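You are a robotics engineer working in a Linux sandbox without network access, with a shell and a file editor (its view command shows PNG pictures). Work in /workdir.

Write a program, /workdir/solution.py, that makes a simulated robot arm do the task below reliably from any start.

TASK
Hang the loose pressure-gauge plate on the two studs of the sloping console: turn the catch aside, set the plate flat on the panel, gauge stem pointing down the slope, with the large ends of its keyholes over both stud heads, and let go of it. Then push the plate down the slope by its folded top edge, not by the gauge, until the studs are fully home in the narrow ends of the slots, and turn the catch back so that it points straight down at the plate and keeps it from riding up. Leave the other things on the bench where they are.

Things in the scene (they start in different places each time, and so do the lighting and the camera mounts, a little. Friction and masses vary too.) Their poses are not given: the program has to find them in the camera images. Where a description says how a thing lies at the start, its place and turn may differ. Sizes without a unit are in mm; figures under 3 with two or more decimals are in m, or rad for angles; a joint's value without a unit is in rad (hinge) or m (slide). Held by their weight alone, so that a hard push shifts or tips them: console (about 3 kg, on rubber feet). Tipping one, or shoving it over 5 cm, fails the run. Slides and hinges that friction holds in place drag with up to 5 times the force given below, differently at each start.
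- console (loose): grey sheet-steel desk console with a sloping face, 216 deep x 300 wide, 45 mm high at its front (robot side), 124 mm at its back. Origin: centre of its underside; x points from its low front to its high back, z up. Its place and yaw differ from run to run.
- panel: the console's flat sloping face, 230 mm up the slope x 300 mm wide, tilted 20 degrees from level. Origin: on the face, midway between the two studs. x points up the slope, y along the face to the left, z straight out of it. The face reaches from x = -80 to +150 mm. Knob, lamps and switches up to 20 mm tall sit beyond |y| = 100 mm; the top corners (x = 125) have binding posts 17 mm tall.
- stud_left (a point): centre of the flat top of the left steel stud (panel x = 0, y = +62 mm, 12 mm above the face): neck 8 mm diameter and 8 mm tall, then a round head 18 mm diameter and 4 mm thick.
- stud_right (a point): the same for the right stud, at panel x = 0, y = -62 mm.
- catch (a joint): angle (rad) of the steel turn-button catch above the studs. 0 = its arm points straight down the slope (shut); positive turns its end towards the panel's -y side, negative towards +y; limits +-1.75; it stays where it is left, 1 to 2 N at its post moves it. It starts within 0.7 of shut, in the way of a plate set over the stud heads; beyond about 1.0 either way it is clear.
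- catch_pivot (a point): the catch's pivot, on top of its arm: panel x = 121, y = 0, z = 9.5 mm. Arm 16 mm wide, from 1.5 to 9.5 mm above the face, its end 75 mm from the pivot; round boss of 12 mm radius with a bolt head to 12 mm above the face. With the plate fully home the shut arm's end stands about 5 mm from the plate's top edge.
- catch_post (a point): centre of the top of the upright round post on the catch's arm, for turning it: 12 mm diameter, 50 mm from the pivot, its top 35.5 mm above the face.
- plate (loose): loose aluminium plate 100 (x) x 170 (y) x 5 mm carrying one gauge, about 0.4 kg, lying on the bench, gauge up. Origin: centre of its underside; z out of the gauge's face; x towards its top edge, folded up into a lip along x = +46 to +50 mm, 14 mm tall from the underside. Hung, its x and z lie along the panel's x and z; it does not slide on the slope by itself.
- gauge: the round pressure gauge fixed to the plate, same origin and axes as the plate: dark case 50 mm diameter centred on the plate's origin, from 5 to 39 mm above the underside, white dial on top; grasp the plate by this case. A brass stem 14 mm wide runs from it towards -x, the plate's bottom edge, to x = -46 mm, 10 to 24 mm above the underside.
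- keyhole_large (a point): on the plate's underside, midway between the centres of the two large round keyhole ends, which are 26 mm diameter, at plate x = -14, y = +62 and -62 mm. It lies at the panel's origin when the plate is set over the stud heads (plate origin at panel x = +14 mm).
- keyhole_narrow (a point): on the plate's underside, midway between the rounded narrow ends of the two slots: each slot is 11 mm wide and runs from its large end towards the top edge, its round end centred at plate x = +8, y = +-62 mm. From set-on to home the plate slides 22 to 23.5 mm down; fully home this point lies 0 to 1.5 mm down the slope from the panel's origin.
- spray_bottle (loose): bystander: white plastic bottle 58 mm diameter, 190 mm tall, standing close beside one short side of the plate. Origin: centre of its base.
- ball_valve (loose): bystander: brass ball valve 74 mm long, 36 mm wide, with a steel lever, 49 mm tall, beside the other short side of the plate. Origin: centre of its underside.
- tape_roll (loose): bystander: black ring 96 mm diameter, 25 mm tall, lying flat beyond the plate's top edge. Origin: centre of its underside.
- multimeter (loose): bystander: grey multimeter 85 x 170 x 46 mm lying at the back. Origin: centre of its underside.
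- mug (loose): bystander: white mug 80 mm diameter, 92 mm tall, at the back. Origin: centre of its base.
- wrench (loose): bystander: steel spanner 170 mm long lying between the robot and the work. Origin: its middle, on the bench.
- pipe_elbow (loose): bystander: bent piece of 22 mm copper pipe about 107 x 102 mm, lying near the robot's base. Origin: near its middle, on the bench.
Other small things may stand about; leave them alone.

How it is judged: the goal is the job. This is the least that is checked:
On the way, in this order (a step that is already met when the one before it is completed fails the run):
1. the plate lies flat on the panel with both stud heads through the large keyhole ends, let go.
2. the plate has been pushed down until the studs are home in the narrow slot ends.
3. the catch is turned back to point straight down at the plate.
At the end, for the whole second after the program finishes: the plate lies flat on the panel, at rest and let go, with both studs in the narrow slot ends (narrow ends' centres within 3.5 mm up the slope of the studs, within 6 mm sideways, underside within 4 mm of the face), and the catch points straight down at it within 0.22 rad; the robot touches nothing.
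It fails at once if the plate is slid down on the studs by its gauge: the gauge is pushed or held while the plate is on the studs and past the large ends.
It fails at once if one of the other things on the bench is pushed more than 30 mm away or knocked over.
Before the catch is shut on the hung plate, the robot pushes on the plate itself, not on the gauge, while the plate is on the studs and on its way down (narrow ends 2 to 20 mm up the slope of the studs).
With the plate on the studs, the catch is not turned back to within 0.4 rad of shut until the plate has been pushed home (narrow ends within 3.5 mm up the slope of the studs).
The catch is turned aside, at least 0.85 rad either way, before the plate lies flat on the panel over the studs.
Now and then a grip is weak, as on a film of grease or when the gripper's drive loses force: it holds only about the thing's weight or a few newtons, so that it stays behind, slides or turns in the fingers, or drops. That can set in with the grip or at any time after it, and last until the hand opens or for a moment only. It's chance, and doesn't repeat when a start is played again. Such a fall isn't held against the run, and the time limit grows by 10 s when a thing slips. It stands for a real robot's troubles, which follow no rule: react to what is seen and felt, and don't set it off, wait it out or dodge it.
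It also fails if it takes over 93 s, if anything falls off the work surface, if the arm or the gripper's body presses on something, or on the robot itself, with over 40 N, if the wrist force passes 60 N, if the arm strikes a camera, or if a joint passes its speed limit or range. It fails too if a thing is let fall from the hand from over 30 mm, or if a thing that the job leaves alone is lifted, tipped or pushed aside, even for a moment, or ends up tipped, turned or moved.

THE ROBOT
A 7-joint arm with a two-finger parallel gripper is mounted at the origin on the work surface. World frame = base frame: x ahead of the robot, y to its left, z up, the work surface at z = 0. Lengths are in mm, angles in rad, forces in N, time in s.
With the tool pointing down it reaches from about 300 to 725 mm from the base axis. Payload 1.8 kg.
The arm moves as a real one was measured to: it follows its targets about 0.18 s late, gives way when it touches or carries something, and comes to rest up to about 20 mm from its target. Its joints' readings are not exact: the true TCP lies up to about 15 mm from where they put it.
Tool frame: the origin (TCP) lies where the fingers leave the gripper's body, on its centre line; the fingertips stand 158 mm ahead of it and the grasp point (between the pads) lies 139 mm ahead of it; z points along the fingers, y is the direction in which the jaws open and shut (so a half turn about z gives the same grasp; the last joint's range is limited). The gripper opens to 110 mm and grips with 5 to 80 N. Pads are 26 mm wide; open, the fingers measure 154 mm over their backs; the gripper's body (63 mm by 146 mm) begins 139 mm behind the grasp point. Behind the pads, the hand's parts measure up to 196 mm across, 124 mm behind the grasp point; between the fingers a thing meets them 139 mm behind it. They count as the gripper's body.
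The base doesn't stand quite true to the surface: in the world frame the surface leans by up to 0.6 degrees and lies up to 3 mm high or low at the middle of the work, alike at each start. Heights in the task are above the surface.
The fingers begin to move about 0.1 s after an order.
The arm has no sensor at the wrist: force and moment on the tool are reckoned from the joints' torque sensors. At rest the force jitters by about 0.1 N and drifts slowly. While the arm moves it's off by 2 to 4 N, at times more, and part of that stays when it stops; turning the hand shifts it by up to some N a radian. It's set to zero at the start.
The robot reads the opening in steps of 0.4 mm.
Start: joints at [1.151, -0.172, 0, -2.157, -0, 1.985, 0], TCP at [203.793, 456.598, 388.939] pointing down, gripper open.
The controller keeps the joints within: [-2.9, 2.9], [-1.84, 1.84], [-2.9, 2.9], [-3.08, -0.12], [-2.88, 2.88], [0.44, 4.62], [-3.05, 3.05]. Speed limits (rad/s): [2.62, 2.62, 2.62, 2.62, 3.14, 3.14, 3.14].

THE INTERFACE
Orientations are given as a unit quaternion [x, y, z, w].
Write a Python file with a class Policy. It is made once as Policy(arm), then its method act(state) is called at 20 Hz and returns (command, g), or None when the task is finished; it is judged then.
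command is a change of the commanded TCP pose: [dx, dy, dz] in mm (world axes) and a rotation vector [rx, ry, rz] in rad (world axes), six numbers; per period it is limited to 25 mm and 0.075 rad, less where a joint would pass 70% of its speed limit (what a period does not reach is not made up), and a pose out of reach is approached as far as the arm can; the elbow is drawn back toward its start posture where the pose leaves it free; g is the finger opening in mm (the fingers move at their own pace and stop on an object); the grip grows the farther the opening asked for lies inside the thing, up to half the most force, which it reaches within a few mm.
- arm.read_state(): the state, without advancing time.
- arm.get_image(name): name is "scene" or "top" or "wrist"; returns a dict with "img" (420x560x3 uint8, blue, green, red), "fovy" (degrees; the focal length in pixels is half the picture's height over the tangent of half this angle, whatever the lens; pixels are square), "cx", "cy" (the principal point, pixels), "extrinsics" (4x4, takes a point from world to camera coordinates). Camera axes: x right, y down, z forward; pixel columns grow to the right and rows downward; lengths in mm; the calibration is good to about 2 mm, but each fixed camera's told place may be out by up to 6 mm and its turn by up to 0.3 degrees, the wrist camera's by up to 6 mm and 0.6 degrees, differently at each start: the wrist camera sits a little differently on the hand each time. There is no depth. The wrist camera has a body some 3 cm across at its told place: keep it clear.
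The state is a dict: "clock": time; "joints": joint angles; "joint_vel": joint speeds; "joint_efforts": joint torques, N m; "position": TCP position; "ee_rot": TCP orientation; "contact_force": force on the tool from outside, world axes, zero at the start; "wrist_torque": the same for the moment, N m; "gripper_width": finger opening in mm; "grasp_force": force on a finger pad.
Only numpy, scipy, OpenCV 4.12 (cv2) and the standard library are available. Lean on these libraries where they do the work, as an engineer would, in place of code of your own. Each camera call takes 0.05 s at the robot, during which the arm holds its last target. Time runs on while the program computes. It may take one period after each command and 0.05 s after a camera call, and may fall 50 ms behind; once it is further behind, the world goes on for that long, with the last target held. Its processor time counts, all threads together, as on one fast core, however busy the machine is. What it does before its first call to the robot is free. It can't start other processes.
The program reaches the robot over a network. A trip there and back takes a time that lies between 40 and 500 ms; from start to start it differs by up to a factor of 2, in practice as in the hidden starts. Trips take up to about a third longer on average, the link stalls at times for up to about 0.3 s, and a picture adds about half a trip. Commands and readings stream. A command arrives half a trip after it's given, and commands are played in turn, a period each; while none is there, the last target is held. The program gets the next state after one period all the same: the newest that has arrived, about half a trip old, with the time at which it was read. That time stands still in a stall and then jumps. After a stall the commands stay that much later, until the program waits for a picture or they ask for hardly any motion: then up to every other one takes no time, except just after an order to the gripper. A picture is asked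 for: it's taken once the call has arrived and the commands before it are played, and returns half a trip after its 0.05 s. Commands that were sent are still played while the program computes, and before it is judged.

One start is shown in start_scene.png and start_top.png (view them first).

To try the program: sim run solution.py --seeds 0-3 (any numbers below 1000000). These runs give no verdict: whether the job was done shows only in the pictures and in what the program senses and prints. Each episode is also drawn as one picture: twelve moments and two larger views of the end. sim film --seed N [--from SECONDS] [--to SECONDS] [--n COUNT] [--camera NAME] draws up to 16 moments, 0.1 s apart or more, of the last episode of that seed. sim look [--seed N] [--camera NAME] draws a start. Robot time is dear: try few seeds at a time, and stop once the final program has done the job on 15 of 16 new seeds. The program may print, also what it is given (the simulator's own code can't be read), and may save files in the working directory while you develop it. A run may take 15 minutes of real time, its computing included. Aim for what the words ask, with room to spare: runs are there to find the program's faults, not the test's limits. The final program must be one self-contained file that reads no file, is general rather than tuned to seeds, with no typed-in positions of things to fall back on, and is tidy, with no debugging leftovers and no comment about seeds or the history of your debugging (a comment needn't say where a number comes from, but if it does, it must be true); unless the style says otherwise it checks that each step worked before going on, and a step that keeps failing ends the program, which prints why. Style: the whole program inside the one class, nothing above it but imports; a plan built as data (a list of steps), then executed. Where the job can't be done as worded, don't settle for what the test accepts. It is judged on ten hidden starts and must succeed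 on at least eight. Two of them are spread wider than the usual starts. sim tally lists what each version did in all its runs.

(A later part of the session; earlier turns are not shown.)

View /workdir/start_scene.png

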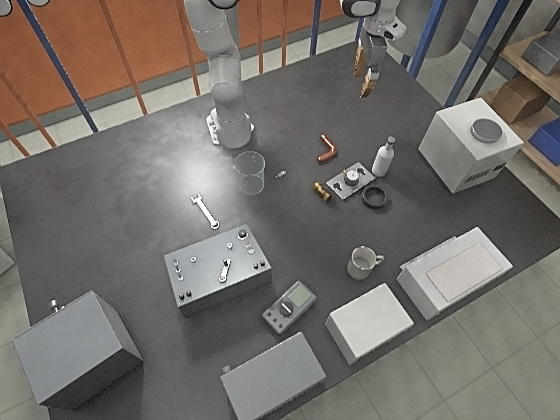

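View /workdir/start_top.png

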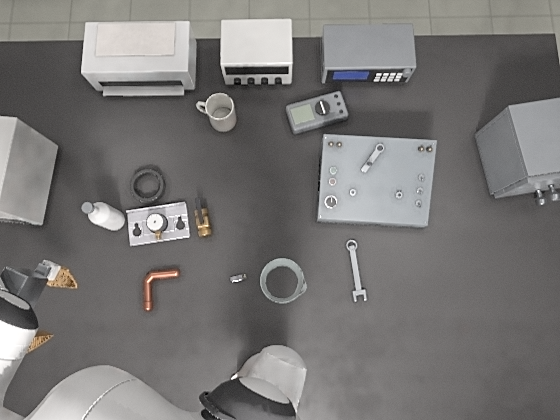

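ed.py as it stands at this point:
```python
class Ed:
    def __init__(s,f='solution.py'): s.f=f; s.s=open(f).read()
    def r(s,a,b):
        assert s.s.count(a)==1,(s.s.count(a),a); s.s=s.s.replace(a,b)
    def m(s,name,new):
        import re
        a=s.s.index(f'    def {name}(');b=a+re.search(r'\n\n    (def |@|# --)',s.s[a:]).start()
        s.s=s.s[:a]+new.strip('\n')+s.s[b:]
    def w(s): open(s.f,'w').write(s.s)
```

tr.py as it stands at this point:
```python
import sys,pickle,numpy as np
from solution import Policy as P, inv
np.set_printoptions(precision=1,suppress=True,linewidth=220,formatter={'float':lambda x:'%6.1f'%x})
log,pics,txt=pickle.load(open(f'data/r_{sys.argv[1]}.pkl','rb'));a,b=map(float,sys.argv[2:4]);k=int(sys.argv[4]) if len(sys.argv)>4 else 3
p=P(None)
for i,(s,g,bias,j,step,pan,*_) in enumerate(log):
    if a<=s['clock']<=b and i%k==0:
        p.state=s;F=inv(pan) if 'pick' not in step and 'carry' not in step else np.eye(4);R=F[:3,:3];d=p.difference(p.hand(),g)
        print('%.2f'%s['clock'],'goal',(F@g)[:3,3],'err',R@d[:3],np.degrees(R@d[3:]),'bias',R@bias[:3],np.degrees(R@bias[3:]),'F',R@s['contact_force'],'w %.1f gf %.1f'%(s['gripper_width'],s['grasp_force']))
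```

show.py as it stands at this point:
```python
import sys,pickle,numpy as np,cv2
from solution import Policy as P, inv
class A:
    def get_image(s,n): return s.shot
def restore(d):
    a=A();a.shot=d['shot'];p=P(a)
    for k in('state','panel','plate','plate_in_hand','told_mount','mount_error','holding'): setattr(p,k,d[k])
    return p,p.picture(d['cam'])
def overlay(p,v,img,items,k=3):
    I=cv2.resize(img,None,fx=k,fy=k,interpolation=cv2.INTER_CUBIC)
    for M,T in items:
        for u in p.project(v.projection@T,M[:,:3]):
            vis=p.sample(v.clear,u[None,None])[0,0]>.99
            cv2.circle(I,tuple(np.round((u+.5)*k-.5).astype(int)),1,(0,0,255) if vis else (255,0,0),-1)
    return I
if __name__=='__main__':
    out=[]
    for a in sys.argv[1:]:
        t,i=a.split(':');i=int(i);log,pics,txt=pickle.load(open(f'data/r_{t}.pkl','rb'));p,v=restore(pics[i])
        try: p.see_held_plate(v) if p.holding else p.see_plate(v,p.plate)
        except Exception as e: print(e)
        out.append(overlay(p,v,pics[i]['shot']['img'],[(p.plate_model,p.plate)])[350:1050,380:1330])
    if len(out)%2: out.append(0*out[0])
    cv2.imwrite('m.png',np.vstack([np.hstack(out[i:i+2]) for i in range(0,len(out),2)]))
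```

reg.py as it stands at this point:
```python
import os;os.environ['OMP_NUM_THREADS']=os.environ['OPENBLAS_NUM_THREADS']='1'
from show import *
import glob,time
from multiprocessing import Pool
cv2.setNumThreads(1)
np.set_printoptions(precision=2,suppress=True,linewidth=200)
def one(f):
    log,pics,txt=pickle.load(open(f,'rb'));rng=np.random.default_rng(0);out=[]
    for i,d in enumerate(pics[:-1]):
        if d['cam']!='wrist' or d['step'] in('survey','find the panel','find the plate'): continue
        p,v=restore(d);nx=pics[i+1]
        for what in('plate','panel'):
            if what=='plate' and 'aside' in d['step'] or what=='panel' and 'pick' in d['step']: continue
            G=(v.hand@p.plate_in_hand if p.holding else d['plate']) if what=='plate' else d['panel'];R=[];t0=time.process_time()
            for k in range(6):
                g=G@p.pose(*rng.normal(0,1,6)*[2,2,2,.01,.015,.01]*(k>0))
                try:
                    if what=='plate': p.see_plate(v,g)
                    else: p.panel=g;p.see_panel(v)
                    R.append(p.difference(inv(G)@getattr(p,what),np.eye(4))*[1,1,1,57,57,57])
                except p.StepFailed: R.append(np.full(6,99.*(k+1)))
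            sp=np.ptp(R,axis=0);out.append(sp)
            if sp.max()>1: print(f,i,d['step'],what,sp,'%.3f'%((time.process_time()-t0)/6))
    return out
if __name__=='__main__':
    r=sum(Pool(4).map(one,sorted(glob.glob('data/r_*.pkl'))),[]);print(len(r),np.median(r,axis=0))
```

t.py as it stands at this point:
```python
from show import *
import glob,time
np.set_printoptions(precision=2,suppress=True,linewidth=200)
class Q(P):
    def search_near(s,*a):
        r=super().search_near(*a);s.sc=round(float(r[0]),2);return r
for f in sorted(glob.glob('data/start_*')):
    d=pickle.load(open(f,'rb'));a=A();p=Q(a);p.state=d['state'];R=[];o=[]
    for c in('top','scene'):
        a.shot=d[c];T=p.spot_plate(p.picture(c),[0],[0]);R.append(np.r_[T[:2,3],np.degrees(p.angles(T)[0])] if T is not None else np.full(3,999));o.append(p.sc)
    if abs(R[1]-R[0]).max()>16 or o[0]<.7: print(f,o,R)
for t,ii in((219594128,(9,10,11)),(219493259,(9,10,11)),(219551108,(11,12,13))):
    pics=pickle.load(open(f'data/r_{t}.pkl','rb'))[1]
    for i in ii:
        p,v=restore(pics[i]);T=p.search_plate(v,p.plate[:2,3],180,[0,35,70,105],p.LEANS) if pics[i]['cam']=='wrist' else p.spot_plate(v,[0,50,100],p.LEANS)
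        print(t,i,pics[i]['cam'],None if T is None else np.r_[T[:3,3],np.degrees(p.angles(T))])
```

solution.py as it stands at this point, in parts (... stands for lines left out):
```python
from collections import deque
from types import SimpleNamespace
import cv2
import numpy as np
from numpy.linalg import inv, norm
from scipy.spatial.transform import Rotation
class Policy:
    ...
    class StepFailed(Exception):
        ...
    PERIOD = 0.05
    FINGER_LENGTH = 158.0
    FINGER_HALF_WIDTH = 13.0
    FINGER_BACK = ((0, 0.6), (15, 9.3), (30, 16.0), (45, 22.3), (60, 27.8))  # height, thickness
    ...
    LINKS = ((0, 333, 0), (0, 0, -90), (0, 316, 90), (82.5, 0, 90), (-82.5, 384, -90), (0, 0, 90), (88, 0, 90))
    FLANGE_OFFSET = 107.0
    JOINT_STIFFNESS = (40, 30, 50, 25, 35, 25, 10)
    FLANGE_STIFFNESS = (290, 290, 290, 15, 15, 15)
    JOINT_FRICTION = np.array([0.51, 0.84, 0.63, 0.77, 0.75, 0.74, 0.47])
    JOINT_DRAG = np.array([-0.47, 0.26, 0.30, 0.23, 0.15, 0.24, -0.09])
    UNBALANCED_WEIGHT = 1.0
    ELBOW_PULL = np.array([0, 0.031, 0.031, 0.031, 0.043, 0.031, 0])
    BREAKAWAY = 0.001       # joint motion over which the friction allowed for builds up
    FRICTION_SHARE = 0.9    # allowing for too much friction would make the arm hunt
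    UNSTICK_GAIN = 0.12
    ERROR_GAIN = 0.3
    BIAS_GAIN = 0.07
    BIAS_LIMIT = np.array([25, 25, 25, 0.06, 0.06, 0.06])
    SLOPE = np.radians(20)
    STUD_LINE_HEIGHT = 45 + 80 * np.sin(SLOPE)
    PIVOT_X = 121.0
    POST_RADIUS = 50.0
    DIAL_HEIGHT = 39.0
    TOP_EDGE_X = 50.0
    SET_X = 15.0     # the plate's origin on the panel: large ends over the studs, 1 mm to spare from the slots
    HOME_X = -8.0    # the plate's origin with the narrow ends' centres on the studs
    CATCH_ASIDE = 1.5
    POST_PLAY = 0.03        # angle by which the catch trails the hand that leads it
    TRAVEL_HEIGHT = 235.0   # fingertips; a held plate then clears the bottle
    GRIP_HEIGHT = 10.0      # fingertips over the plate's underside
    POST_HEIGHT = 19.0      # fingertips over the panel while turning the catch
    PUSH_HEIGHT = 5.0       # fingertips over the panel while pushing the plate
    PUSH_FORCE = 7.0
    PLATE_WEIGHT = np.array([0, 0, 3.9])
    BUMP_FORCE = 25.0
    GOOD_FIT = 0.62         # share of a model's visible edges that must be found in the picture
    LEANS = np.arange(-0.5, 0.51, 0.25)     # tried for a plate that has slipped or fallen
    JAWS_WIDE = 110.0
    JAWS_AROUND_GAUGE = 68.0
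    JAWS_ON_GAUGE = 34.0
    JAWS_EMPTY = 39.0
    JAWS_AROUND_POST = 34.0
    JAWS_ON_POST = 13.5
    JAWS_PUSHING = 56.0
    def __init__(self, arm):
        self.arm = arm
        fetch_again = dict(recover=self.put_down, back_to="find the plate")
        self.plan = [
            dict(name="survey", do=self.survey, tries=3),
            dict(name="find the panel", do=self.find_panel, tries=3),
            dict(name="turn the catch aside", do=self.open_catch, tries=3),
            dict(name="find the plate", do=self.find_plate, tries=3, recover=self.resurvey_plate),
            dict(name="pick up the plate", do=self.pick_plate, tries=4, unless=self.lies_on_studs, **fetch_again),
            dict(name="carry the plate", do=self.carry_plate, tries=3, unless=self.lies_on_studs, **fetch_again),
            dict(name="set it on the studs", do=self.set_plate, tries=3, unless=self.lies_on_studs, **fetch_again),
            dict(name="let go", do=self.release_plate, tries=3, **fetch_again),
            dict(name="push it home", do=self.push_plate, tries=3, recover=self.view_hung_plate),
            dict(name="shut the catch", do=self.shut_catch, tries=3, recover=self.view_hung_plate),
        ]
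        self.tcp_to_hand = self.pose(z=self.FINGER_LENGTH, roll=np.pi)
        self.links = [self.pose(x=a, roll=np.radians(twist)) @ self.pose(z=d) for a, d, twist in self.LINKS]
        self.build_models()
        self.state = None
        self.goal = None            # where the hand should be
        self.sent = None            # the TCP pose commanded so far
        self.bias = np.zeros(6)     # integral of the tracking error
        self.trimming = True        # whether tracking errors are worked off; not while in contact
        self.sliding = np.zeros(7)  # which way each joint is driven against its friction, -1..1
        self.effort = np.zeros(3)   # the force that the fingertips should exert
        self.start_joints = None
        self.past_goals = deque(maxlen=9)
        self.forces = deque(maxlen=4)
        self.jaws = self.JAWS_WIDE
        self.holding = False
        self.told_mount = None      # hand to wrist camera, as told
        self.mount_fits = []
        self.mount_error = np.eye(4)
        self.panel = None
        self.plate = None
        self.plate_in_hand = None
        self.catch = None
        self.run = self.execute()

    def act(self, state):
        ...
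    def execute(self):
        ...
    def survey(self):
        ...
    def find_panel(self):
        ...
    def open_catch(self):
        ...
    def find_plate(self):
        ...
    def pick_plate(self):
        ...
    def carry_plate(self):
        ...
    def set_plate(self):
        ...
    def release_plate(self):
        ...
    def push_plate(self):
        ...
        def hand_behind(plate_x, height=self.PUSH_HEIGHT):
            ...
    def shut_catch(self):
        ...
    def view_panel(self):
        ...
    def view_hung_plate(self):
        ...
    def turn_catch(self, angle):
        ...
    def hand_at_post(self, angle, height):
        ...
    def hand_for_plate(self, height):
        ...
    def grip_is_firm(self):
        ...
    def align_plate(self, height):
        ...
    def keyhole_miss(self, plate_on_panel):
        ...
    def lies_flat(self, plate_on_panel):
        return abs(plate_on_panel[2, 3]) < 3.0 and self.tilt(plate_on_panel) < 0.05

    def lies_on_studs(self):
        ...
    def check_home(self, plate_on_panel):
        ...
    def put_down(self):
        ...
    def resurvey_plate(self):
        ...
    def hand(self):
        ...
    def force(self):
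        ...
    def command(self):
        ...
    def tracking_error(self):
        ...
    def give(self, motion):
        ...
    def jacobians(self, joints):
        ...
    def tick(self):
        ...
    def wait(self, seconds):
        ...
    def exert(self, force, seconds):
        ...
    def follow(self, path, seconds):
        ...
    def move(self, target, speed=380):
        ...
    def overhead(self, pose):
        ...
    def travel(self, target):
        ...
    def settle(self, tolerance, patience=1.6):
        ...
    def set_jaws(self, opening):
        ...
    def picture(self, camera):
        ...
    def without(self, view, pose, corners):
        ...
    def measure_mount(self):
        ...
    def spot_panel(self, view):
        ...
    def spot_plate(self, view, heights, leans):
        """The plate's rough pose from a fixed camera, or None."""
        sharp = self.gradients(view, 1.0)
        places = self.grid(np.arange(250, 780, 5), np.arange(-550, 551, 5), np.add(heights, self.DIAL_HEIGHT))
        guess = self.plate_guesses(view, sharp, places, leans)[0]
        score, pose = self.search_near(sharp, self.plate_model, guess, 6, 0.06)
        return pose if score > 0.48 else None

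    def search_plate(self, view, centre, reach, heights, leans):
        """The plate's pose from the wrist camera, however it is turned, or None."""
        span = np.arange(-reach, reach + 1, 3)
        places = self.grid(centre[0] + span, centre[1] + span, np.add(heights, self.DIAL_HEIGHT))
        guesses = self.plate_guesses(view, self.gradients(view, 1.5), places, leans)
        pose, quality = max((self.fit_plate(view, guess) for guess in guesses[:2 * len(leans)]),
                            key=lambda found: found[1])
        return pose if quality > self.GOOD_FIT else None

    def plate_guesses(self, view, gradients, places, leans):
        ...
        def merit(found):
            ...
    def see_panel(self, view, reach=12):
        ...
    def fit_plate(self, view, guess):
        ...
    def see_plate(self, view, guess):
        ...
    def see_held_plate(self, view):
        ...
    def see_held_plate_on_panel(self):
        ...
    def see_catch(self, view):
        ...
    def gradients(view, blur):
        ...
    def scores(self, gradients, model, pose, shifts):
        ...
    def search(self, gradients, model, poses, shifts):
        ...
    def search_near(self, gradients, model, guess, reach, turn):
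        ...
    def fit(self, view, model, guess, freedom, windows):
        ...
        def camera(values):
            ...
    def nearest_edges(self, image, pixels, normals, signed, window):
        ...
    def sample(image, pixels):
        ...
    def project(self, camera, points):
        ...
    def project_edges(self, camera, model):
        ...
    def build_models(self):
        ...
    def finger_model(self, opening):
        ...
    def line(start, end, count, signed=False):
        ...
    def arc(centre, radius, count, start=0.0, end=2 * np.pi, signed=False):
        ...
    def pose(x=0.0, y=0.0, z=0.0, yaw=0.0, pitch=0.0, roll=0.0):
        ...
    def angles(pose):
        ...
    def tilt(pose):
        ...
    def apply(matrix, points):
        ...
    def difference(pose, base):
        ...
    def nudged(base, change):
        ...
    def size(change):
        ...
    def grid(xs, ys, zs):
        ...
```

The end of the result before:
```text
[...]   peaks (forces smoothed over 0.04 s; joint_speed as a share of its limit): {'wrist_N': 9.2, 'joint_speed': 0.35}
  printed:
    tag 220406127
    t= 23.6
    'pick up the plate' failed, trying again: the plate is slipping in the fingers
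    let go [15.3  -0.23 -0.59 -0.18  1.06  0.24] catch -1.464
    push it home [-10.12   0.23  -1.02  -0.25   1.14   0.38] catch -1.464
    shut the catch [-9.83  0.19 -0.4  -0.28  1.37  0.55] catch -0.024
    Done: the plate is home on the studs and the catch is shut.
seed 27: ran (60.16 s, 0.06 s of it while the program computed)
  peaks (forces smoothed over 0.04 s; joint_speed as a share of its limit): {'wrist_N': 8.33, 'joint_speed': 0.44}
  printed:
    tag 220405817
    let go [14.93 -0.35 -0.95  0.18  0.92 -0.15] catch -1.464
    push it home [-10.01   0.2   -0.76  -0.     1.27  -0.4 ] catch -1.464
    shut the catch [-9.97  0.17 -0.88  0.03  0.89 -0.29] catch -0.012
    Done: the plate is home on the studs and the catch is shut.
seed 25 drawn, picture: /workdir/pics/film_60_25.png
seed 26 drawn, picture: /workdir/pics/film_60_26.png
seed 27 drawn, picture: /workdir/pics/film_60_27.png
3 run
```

```bash
cd /workdir; python3 - <<'E'
from ed import Ed
e=Ed()
e.r('''        guesses = self.plate_guesses(view, self.gradients(view, 1.5), places, leans)
        pose, quality = max((self.fit_plate(view, guess) for guess in guesses[:2 * len(leans)]),
                            key=lambda found: found[1])
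''','''        guesses = self.plate_guesses(view, self.gradients(view, 1.5), places, leans)[:1 + len(leans)]
        fits = [self.fit_plate(view, guess) for guess in guesses]
        fits += [self.fit_plate(view, pose @ self.pose(yaw=np.pi)) for pose, _ in fits]
        pose, quality = max(fits, key=lambda found: found[1])
''')
e.r("self.tilt(plate_on_panel) < 0.05","self.tilt(plate_on_panel) < 0.07")
e.r("return pose if score > 0.48","return pose if score > 0.52")
e.w()
E
python3 t.py | tail -9; grep -B3 FAILED data/r_220406127.txt; python3 tr.py 220406127 21.8 24 3 | cut -c1-60,130-
cat > t2.py <<'E'
from show import *
import glob
np.set_printoptions(precision=2,suppress=True,linewidth=200)
D=[]
for f in sorted(glob.glob('data/r_*.pkl')):
    D+=[d for d in pickle.load(open(f,'rb'))[1] if d['step']=='shut the catch' and d['cam']=='wrist']
for z,r in((39,22.5),(39.6,22.5),(40,22.5),(39.6,22.3)):
    R=[]
    for d in D:
        p,v=restore(d);p.plate_model[:24]=p.arc((0,0,z),r,24,signed=True);p.see_panel(v);p.see_plate(v,p.plate);T=inv(p.panel)@p.plate;R.append(np.r_[T[:3,3],np.degrees(p.angles(T))])
    print(z,r,np.mean(R,0),np.std(R,0))
E
python3 t2.py; grep -h "catch -\?[0-9]" data/r_*.txt | awk '{print $4}' | sort -n | head -3;  grep -h "  panel" data/r_*.txt | awk '{print $NF}' | sort -n | head -3; grep -h "  plate" data/r_*.txt | sed 's/.*\] \([0-9.]*\) inhand.*/\1/' | sort -n | head -5; for f in data/r_*.txt; do grep mount $f | sed 's/.*array(\[//' | cut -d, -f3 | xargs; done
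```

```text
219594128 9 wrist [511.08 299.67  79.02  -9.14 -31.88  -0.7 ]
219594128 10 top [507.37 308.34  54.06  -9.1  -28.64  -0.63]
219594128 11 wrist [511.14 299.7   79.31  -9.24 -32.02  -0.49]
219493259 9 wrist None
219493259 10 top None
219493259 11 scene None
219551108 11 wrist None
219551108 12 top None
219551108 13 scene None
 19.90   plate [ 494.87 -349.67    4.67  -66.33   -0.83   -0.05] 0.85 inhand [ -3.97   1.04 -62.08   0.27   0.17  -0.25]
 23.07 pic 8 wrist
 23.07   plate [ 496.17 -349.46   23.55  -66.27   -0.96   -0.03] 0.84 inhand [ -1.21  -0.23 -16.03   0.05  -0.03  -0.14]
 23.60 FAILED the plate is slipping in the fingers
21.88 goal [ 494.8 -349.5   14.7] err [   0.2    0.2   -0.2]-0.3] F [  -1.5    1.3    1.0] w 47.2 gf 40.0
22.02 goal [ 494.8 -349.5   15.0] err [   0.3    0.2   -0.4]-0.3] F [  -1.6    1.2   -0.2] w 47.2 gf 40.0
22.18 goal [ 494.8 -349.5   19.0] err [   0.4    0.0   -4.4]-0.3] F [  -1.1    0.6   -4.9] w 47.2 gf 40.0
22.32 goal [ 494.8 -349.4   25.7] err [   1.1   -0.4   -9.5]-0.3] F [  -0.1    1.4   -4.5] w 46.5 gf 32.6
22.48 goal [ 494.7 -349.3   32.3] err [   2.4   -1.2  -11.1]-0.3] F [   0.5    0.5   -5.9] w 45.7 gf 40.0
22.62 goal [ 494.7 -349.2   36.3] err [   3.9   -1.7   -8.8]-0.3] F [  -0.5   -0.7   -5.3] w 45.7 gf 40.0
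22.77 goal [ 494.7 -349.2   36.7] err [   4.6   -1.7   -2.4]-0.3] F [   0.1   -0.6   -4.9] w 45.7 gf 40.0
22.92 goal [ 494.7 -349.2   36.7] err [   4.3   -1.6    2.4]-0.3] F [   0.3   -0.4   -4.7] w 45.7 gf 40.0
23.07 goal [ 494.7 -349.3   36.1] err [   2.5   -1.1    3.9]-0.3] F [   0.1    0.2   -5.5] w 45.7 gf 40.0
23.35 goal [ 495.1 -349.8   30.2] err [  -0.8    0.8    7.4]-0.3] F [  -0.4   -0.5   -4.9] w 45.7 gf 40.0
23.50 goal [ 495.4 -350.4   24.3] err [  -1.3    1.6   12.1]-0.3] F [  -1.1   -0.4   -4.4] w 45.7 gf 40.0
23.64 goal [ 495.4 -350.5   23.7] err [  -0.8    1.5    8.7]-0.3] F [   0.6    1.0   -4.0] w 45.7 gf 40.0
23.79 goal [ 495.4 -350.5   22.2] err [  -1.1    0.9    4.5]-0.3] F [  -0.2    0.0   -5.0] w 45.7 gf 40.0
23.95 goal [ 495.4 -350.5   17.7] err [  -1.5    1.0    6.1]-0.3] F [   0.6    1.2   -5.4] w 45.7 gf 40.0
39 22.5 [-9.47 -0.05 -0.33 -0.08  0.38  0.18] [0.33 0.71 0.45 0.11 0.6  0.38]
39.6 22.5 [-9.56 -0.05 -0.61 -0.09  0.54  0.2 ] [0.34 0.72 0.44 0.11 0.61 0.37]
40 22.5 [-9.63 -0.05 -0.82 -0.09  0.66  0.21] [0.34 0.72 0.44 0.11 0.6  0.37]
39.6 22.3 [-9.5  -0.05 -0.41 -0.09  0.51  0.2 ] [0.32 0.71 0.43 0.13 0.57 0.44]
0.51
0.52
0.55
0.82
0.83
0.84
0.72
0.82
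0.82
0.82
0.82
3.14 3.17
2.57 2.79
4.48 4.02
1.57 0.51
-3.32 -4.29
4.23 4.84
5.68 6.5
-0.76 -1.41
1.24 -1.25
2.75 2.94
5.25 5.95
4.58 5.16
5.61 5.94
4. 3.41
5.65 4.35
1.06 0.41
5.69 5.98
-1.23 0.2
7.41 6.93
-0.03 -0.23
-0.92 -1.75
4.36 3.65
2.23 2.43
```

```bash
cd /workdir; sed -n 1,400p solution.py; awk 'length>120{print FILENAME": "FNR}' solution.py
cat > t2.py <<'E'
from show import *
R=[]
for t in (220250182,220406132,220406127,220405817):
    P_=[d['shot']['img'] for d in pickle.load(open(f'data/r_{t}.pkl','rb'))[1] if d['cam']=='top'];a,b=[cv2.cvtColor(i,cv2.COLOR_BGR2GRAY) for i in(P_[0],P_[-1])]
    R.append(cv2.resize(np.dstack([a,a,b])[50:350,50:500],None,fx=2,fy=2))
cv2.imwrite('m.png',np.vstack([np.hstack(R[:2]),np.hstack(R[2:])]))
E
python3 t2.py
```

View /workdir/m.png

```text
from collections import deque
from types import SimpleNamespace

import cv2
import numpy as np
from numpy.linalg import inv, norm
from scipy.spatial.transform import Rotation


class Policy:
    """Hangs the gauge plate on the console's studs and shuts the catch on it.

    Things are found by fitting their known edges to the pictures: roughly with a fixed
    camera, then in six degrees of freedom with the wrist camera, whose place on the hand
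    is measured from the fingers. Poses are 4x4 matrices in mm. The "hand" frame lies midway
    between the fingertips: z points back along the fingers, x to the camera's side.
    Steps are generators that yield once per control period.
    """

    class StepFailed(Exception):
        """A step's check did not pass; the message says why."""

    PERIOD = 0.05
    FINGER_LENGTH = 158.0
    FINGER_HALF_WIDTH = 13.0
    FINGER_BACK = ((0, 0.6), (15, 9.3), (30, 16.0), (45, 22.3), (60, 27.8))  # height, thickness

    # The arm as springs with dry friction, fitted to its recorded motion (SI units, lengths of links in mm).
    LINKS = ((0, 333, 0), (0, 0, -90), (0, 316, 90), (82.5, 0, 90), (-82.5, 384, -90), (0, 0, 90), (88, 0, 90))
    FLANGE_OFFSET = 107.0
    JOINT_STIFFNESS = (40, 30, 50, 25, 35, 25, 10)
    FLANGE_STIFFNESS = (290, 290, 290, 15, 15, 15)
    JOINT_FRICTION = np.array([0.51, 0.84, 0.63, 0.77, 0.75, 0.74, 0.47])
    JOINT_DRAG = np.array([-0.47, 0.26, 0.30, 0.23, 0.15, 0.24, -0.09])
    UNBALANCED_WEIGHT = 1.0
    ELBOW_PULL = np.array([0, 0.031, 0.031, 0.031, 0.043, 0.031, 0])
    BREAKAWAY = 0.001       # joint motion over which the friction allowed for builds up
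    FRICTION_SHARE = 0.9    # allowing for too much friction would make the arm hunt
    UNSTICK_GAIN = 0.12
    ERROR_GAIN = 0.3
    BIAS_GAIN = 0.07
    BIAS_LIMIT = np.array([25, 25, 25, 0.06, 0.06, 0.06])

    SLOPE = np.radians(20)
    STUD_LINE_HEIGHT = 45 + 80 * np.sin(SLOPE)
    PIVOT_X = 121.0
    POST_RADIUS = 50.0
    DIAL_HEIGHT = 39.0
    TOP_EDGE_X = 50.0
    SET_X = 15.0     # the plate's origin on the panel: large ends over the studs, 1 mm to spare from the slots
    HOME_X = -8.0    # the plate's origin with the narrow ends' centres on the studs

    CATCH_ASIDE = 1.5
    POST_PLAY = 0.03        # angle by which the catch trails the hand that leads it
    TRAVEL_HEIGHT = 235.0   # fingertips; a held plate then clears the bottle
    GRIP_HEIGHT = 10.0      # fingertips over the plate's underside
    POST_HEIGHT = 19.0      # fingertips over the panel while turning the catch
    PUSH_HEIGHT = 5.0       # fingertips over the panel while pushing the plate
    PUSH_FORCE = 7.0
    PLATE_WEIGHT = np.array([0, 0, 3.9])
    BUMP_FORCE = 25.0

    GOOD_FIT = 0.62         # share of a model's visible edges that must be found in the picture
    LEANS = np.arange(-0.5, 0.51, 0.25)     # tried for a plate that has slipped or fallen

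    JAWS_WIDE = 110.0
    JAWS_AROUND_GAUGE = 68.0
    JAWS_ON_GAUGE = 34.0
    JAWS_EMPTY = 39.0
    JAWS_AROUND_POST = 34.0
    JAWS_ON_POST = 13.5
    JAWS_PUSHING = 56.0

    def __init__(self, arm):
        self.arm = arm
        fetch_again = dict(recover=self.put_down, back_to="find the plate")
        self.plan = [
            dict(name="survey", do=self.survey, tries=3),
            dict(name="find the panel", do=self.find_panel, tries=3),
            dict(name="turn the catch aside", do=self.open_catch, tries=3),
            dict(name="find the plate", do=self.find_plate, tries=3, recover=self.resurvey_plate),
            dict(name="pick up the plate", do=self.pick_plate, tries=4, unless=self.lies_on_studs, **fetch_again),
            dict(name="carry the plate", do=self.carry_plate, tries=3, unless=self.lies_on_studs, **fetch_again),
            dict(name="set it on the studs", do=self.set_plate, tries=3, unless=self.lies_on_studs, **fetch_again),
            dict(name="let go", do=self.release_plate, tries=3, **fetch_again),
            dict(name="push it home", do=self.push_plate, tries=3, recover=self.view_hung_plate),
            dict(name="shut the catch", do=self.shut_catch, tries=3, recover=self.view_hung_plate),
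        ]
        self.tcp_to_hand = self.pose(z=self.FINGER_LENGTH, roll=np.pi)
        self.links = [self.pose(x=a, roll=np.radians(twist)) @ self.pose(z=d) for a, d, twist in self.LINKS]
        self.build_models()
        self.state = None
        self.goal = None            # where the hand should be
        self.sent = None            # the TCP pose commanded so far
        self.bias = np.zeros(6)     # integral of the tracking error
        self.trimming = True        # whether tracking errors are worked off; not while in contact
        self.sliding = np.zeros(7)  # which way each joint is driven against its friction, -1..1
        self.effort = np.zeros(3)   # the force that the fingertips should exert
        self.start_joints = None
        self.past_goals = deque(maxlen=9)
        self.forces = deque(maxlen=4)
        self.jaws = self.JAWS_WIDE
        self.holding = False
        self.told_mount = None      # hand to wrist camera, as told
        self.mount_fits = []
        self.mount_error = np.eye(4)
        self.panel = None
        self.plate = None
        self.plate_in_hand = None
        self.catch = None
        self.run = self.execute()

    def act(self, state):
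        self.state = state
        self.forces.append(np.array(state["contact_force"]))
        if self.goal is None:
            self.goal = self.hand()
            self.sent = self.goal @ inv(self.tcp_to_hand)
            self.past_goals.extend([self.goal] * self.past_goals.maxlen)
            self.start_joints = np.array(state["joints"])
        try:
            next(self.run)
        except StopIteration:
            return None
        return self.command(), self.jaws

    def execute(self):
        """Runs the plan. After a failure it does the step's "recover", then repeats it or goes "back_to"."""
        names = [step["name"] for step in self.plan]
        failures = dict.fromkeys(names, 0)
        index, recover = 0, None
        while index < len(self.plan):
            step = self.plan[index]
            try:
                if recover:
                    yield from recover()
                if not ("unless" in step and step["unless"]()):
                    yield from step["do"]()
                index, recover = index + 1, None
            except self.StepFailed as why:
                failures[step["name"]] += 1
                if failures[step["name"]] >= step["tries"]:
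                    print(f"Giving up: '{step['name']}' keeps failing: {why}")
                    return
                print(f"'{step['name']}' failed, trying again: {why}")
                index, recover = names.index(step.get("back_to", step["name"])), step.get("recover")
                self.trimming = True
        print("Done: the plate is home on the studs and the catch is shut.")

    # ---------------------------------------------------------------- steps

    def survey(self):
        yield from self.wait(0.05)
        self.measure_mount()
        for camera in ("top", "scene"):
            view = self.picture(camera)
            if self.panel is None:
                self.panel = self.spot_panel(view)
            if self.plate is None:
                self.plate = self.spot_plate(view, [0], [0])
            if self.panel is not None and self.plate is not None:
                return
        raise self.StepFailed("the fixed cameras do not show both the console and the plate")

    def find_panel(self):
        yield from self.travel(self.panel @ self.pose(10, 0, 150))
        yield from self.wait(0.4)
        self.measure_mount()
        self.see_panel(self.picture("wrist"), reach=45)

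    def open_catch(self):
        yield from self.view_panel()
        side = 1 if self.catch >= 0 else -1
        yield from self.turn_catch(side * self.CATCH_ASIDE)
        yield from self.view_panel()
        if abs(self.catch) < self.CATCH_ASIDE - 0.25:
            raise self.StepFailed(f"the catch stands at {self.catch:.2f} rad")

    def find_plate(self):
        """Looks down on where the plate was last known to be."""
        x, y = self.plate[:2, 3]
        yield from self.travel(self.pose(x, y, self.TRAVEL_HEIGHT, self.angles(self.plate)[0]) @ self.pose(x=-15))
        self.jaws = self.JAWS_WIDE
        yield from self.wait(0.5)
        view = self.picture("wrist")
        found = self.search_plate(view, (x, y), 60, [-10, 10], [0])
        if found is None:
            found = self.search_plate(view, (x, y), 180, [0, 35, 70, 105], self.LEANS)
        if found is None:
            raise self.StepFailed("the plate is not to be seen, gauge up, where it last was")
        self.plate = found
        if norm(self.plate[:3, 3] - self.panel[:3, 3]) < 40:
            self.see_panel(view)

    def pick_plate(self):
        """Grips the gauge's case and lifts in two stages; a plate that is slipping goes back where it lay."""
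        self.jaws = self.JAWS_AROUND_GAUGE
        yield from self.travel(self.plate @ self.pose(z=self.DIAL_HEIGHT + 20))
        yield from self.settle(3.0)
        self.see_plate(self.picture("wrist"), self.plate)
        resting = self.plate
        yield from self.move(resting @ self.pose(z=self.GRIP_HEIGHT), speed=70)
        yield from self.settle(1.5)
        self.trimming = False
        yield from self.set_jaws(self.JAWS_ON_GAUGE)
        self.plate_in_hand = inv(self.hand()) @ resting
        self.holding = True
        yield from self.exert(self.PLATE_WEIGHT, 0.2)
        just_clear = self.goal @ self.pose(z=22)
        for stage, speed in ((just_clear, 50), (self.overhead(just_clear), 300)):
            yield from self.move(stage, speed)
            self.trimming = True
            yield from self.wait(0.35)
            self.see_held_plate(self.picture("wrist"))
            if not self.grip_is_firm():
                yield from self.move(resting @ self.pose(z=3) @ inv(self.plate_in_hand), speed=200)
                raise self.StepFailed("the plate is slipping in the fingers")

    def carry_plate(self):
        yield from self.travel(self.hand_for_plate(45))
        yield from self.wait(0.4)
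        view = self.picture("wrist")
        self.see_held_plate(view)
        self.see_panel(view)

    def set_plate(self):
        for _ in range(3):
            yield from self.align_plate(19)
            yield from self.move(self.hand_for_plate(-1), speed=14)
            self.trimming = False
            for press in (1.5, 4.0):
                yield from self.exert(-press * self.panel[:3, 2], 0.3)
                yield from self.wait(0.3)
                if self.lies_flat(self.see_held_plate_on_panel()):
                    return
            yield from self.exert(self.PLATE_WEIGHT, 0.2)
            yield from self.move(self.hand_for_plate(24), speed=40)
            self.trimming = True
        raise self.StepFailed("the stud heads do not pass through the keyholes")

    def release_plate(self):
        self.holding = False
        yield from self.exert(np.zeros(3), 0.1)
        yield from self.set_jaws(self.JAWS_AROUND_GAUGE)
        yield from self.move(self.goal @ self.pose(z=45), speed=120)
        self.trimming = True
        yield from self.view_hung_plate()
        if not self.lies_on_studs():
            raise self.StepFailed("the plate does not lie flat over the studs")

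    def push_plate(self):
        """Pushes the folded edge with the sides of both fingers until the studs stop it."""
        x, y = (inv(self.panel) @ self.plate)[:2, 3]
        start, end = x + 10, self.HOME_X - 2

        def hand_behind(plate_x, height=self.PUSH_HEIGHT):
            centring = np.clip((x - plate_x) / 8, 0, 1)
            return self.panel @ self.pose(plate_x + self.TOP_EDGE_X + self.FINGER_HALF_WIDTH, y * (1 - centring), height)

        self.jaws = self.JAWS_PUSHING
        yield from self.move(hand_behind(start, 48))
        yield from self.settle(3.0)
        yield from self.move(hand_behind(start), speed=70)
        yield from self.settle(2.5)
        yield from self.follow(lambda s: hand_behind(start + s * (end - start)), 1.6)
        self.trimming = False
        yield from self.exert(-self.PUSH_FORCE * self.panel[:3, 0], 0.5)
        yield from self.wait(0.3)
        reached = (inv(self.panel) @ self.hand())[0, 3] - self.TOP_EDGE_X - self.FINGER_HALF_WIDTH
        self.plate = self.panel @ self.pose(x=reached)
        yield from self.exert(np.zeros(3), 0.2)
        yield from self.move(hand_behind(reached + 7))
        self.trimming = True
        self.check_home((yield from self.view_hung_plate()))

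    def shut_catch(self):
        yield from self.turn_catch(0.0)
        seen = yield from self.view_hung_plate()
        if abs(self.catch) > 0.08:
            raise self.StepFailed(f"the catch stands at {self.catch:.2f} rad")
        self.check_home(seen)

    # ------------------------------------------------------- parts of steps

    def view_panel(self):
        """Lifts the fingers off the panel, then measures the panel and the catch."""
        self.jaws = self.JAWS_AROUND_GAUGE
        rise = 52 - (inv(self.panel) @ self.goal)[2, 3]
        if rise > 2:
            yield from self.move(self.goal @ self.pose(z=rise))
        yield from self.move(self.panel @ self.pose(20, 0, 62))
        yield from self.wait(0.45)
        view = self.picture("wrist")
        self.see_panel(view)
        self.see_catch(view)
        return view

    def view_hung_plate(self):
        view = yield from self.view_panel()
        self.see_plate(view, self.plate)
        return inv(self.panel) @ self.plate

    def turn_catch(self, angle):
        """Takes the post loosely between the pads and leads it round the pivot."""
        start = self.catch
        end = angle + np.copysign(self.POST_PLAY, angle - start)
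        self.jaws = self.JAWS_AROUND_POST
        yield from self.move(self.hand_at_post(start, 50))
        yield from self.settle(4.0)
        yield from self.move(self.hand_at_post(start, self.POST_HEIGHT), speed=80)
        yield from self.settle(3.0)
        yield from self.set_jaws(self.JAWS_ON_POST)
        unloaded_bias = self.bias
        yield from self.follow(lambda s: self.hand_at_post(start + s * (end - start), self.POST_HEIGHT),
                               0.5 + abs(end - start))
        yield from self.settle(1.8, patience=2.5)
        self.bias = unloaded_bias
        yield from self.set_jaws(self.JAWS_AROUND_POST)

    def hand_at_post(self, angle, height):
        """The hand turns with the catch, but only in part, which spares the wrist's range."""
        return (self.panel @ self.pose(self.PIVOT_X, 0, height, angle)
                @ self.pose(x=-self.POST_RADIUS, yaw=-0.4 * angle))

    def hand_for_plate(self, height):
        return self.panel @ self.pose(self.SET_X, 0, height) @ inv(self.plate_in_hand)

    def grip_is_firm(self):
        return (self.state["grasp_force"] > 20 and self.tilt(self.plate_in_hand) < 0.12
                and self.plate_in_hand[2, 3] > -self.GRIP_HEIGHT - 6)

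    def align_plate(self, height):
        for _ in range(5):
            yield from self.move(self.hand_for_plate(height), speed=25)
            yield from self.settle(1.6)
            seen = self.see_held_plate_on_panel()
            if self.keyhole_miss(seen) < 2.0 and self.tilt(seen) < 0.03:
                return
        raise self.StepFailed("the keyholes do not come to rest over the studs")

    def keyhole_miss(self, plate_on_panel):
        """The larger of the two large ends' distances, along the panel, from where they should be set."""
        ends = np.array([[-14, 62, 0], [-14, -62, 0]])
        return norm((self.apply(plate_on_panel, ends) - ends)[:, :2] - [self.SET_X, 0], axis=1).max()

    def lies_flat(self, plate_on_panel):
        return abs(plate_on_panel[2, 3]) < 3.0 and self.tilt(plate_on_panel) < 0.07

    def lies_on_studs(self):
        seen = inv(self.panel) @ self.plate
        x, y = seen[:2, 3]
        return (not self.holding and self.lies_flat(seen) and self.HOME_X - 5 < x < self.SET_X + 7
                and abs(y) < 7 and abs(self.angles(seen)[0]) < 0.1)

    def check_home(self, plate_on_panel):
        short = plate_on_panel[0, 3] - self.HOME_X
        if not self.lies_flat(plate_on_panel):
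            raise self.StepFailed("the plate does not lie flat on the panel")
        if not -5 < short < 0.8:
            raise self.StepFailed(f"the plate lies {short:.1f} mm up the slope of home")

    def put_down(self):
        """Frees the hand. A plate that is still held is first lowered until it rests."""
        if self.holding:
            self.holding = self.trimming = False
            yield from self.wait(0.2)
            unloaded = self.force()
            while self.state["gripper_width"] > self.JAWS_EMPTY:
                held_up = self.hand()[2, 3] - self.goal[2, 3]
                if held_up > 40 or (held_up > 18 and self.force()[2] - unloaded[2] > 5):
                    break
                self.goal = self.pose(z=-30 * self.PERIOD) @ self.goal
                yield
            self.goal = self.hand()
            self.plate = self.goal @ self.plate_in_hand
        self.effort = np.zeros(3)
        yield from self.set_jaws(self.JAWS_AROUND_GAUGE)
        yield from self.move(self.goal @ self.pose(z=35))
        self.trimming = True

    def resurvey_plate(self):
        """Swings the arm aside so that the fixed cameras can look for the plate."""
        x, y = self.goal[:2, 3]
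        bearing = np.arctan2(y, x)
        aside = self.pose(yaw=bearing - np.copysign(0.9, bearing))
        yield from self.travel(aside @ self.pose(420, 0, self.TRAVEL_HEIGHT))
        yield from self.wait(0.3)
        for camera in ("top", "scene"):
            found = self.spot_plate(self.picture(camera), [0, 50, 100], self.LEANS)
            if found is not None:
                self.plate = found
                return

    # --------------------------------------------------------------- motion

    def hand(self):
        tcp = np.eye(4)
        tcp[:3, :3] = Rotation.from_quat(self.state["ee_rot"]).as_matrix()
        tcp[:3, 3] = self.state["position"]
        return tcp @ self.tcp_to_hand
solution.py: 258
```

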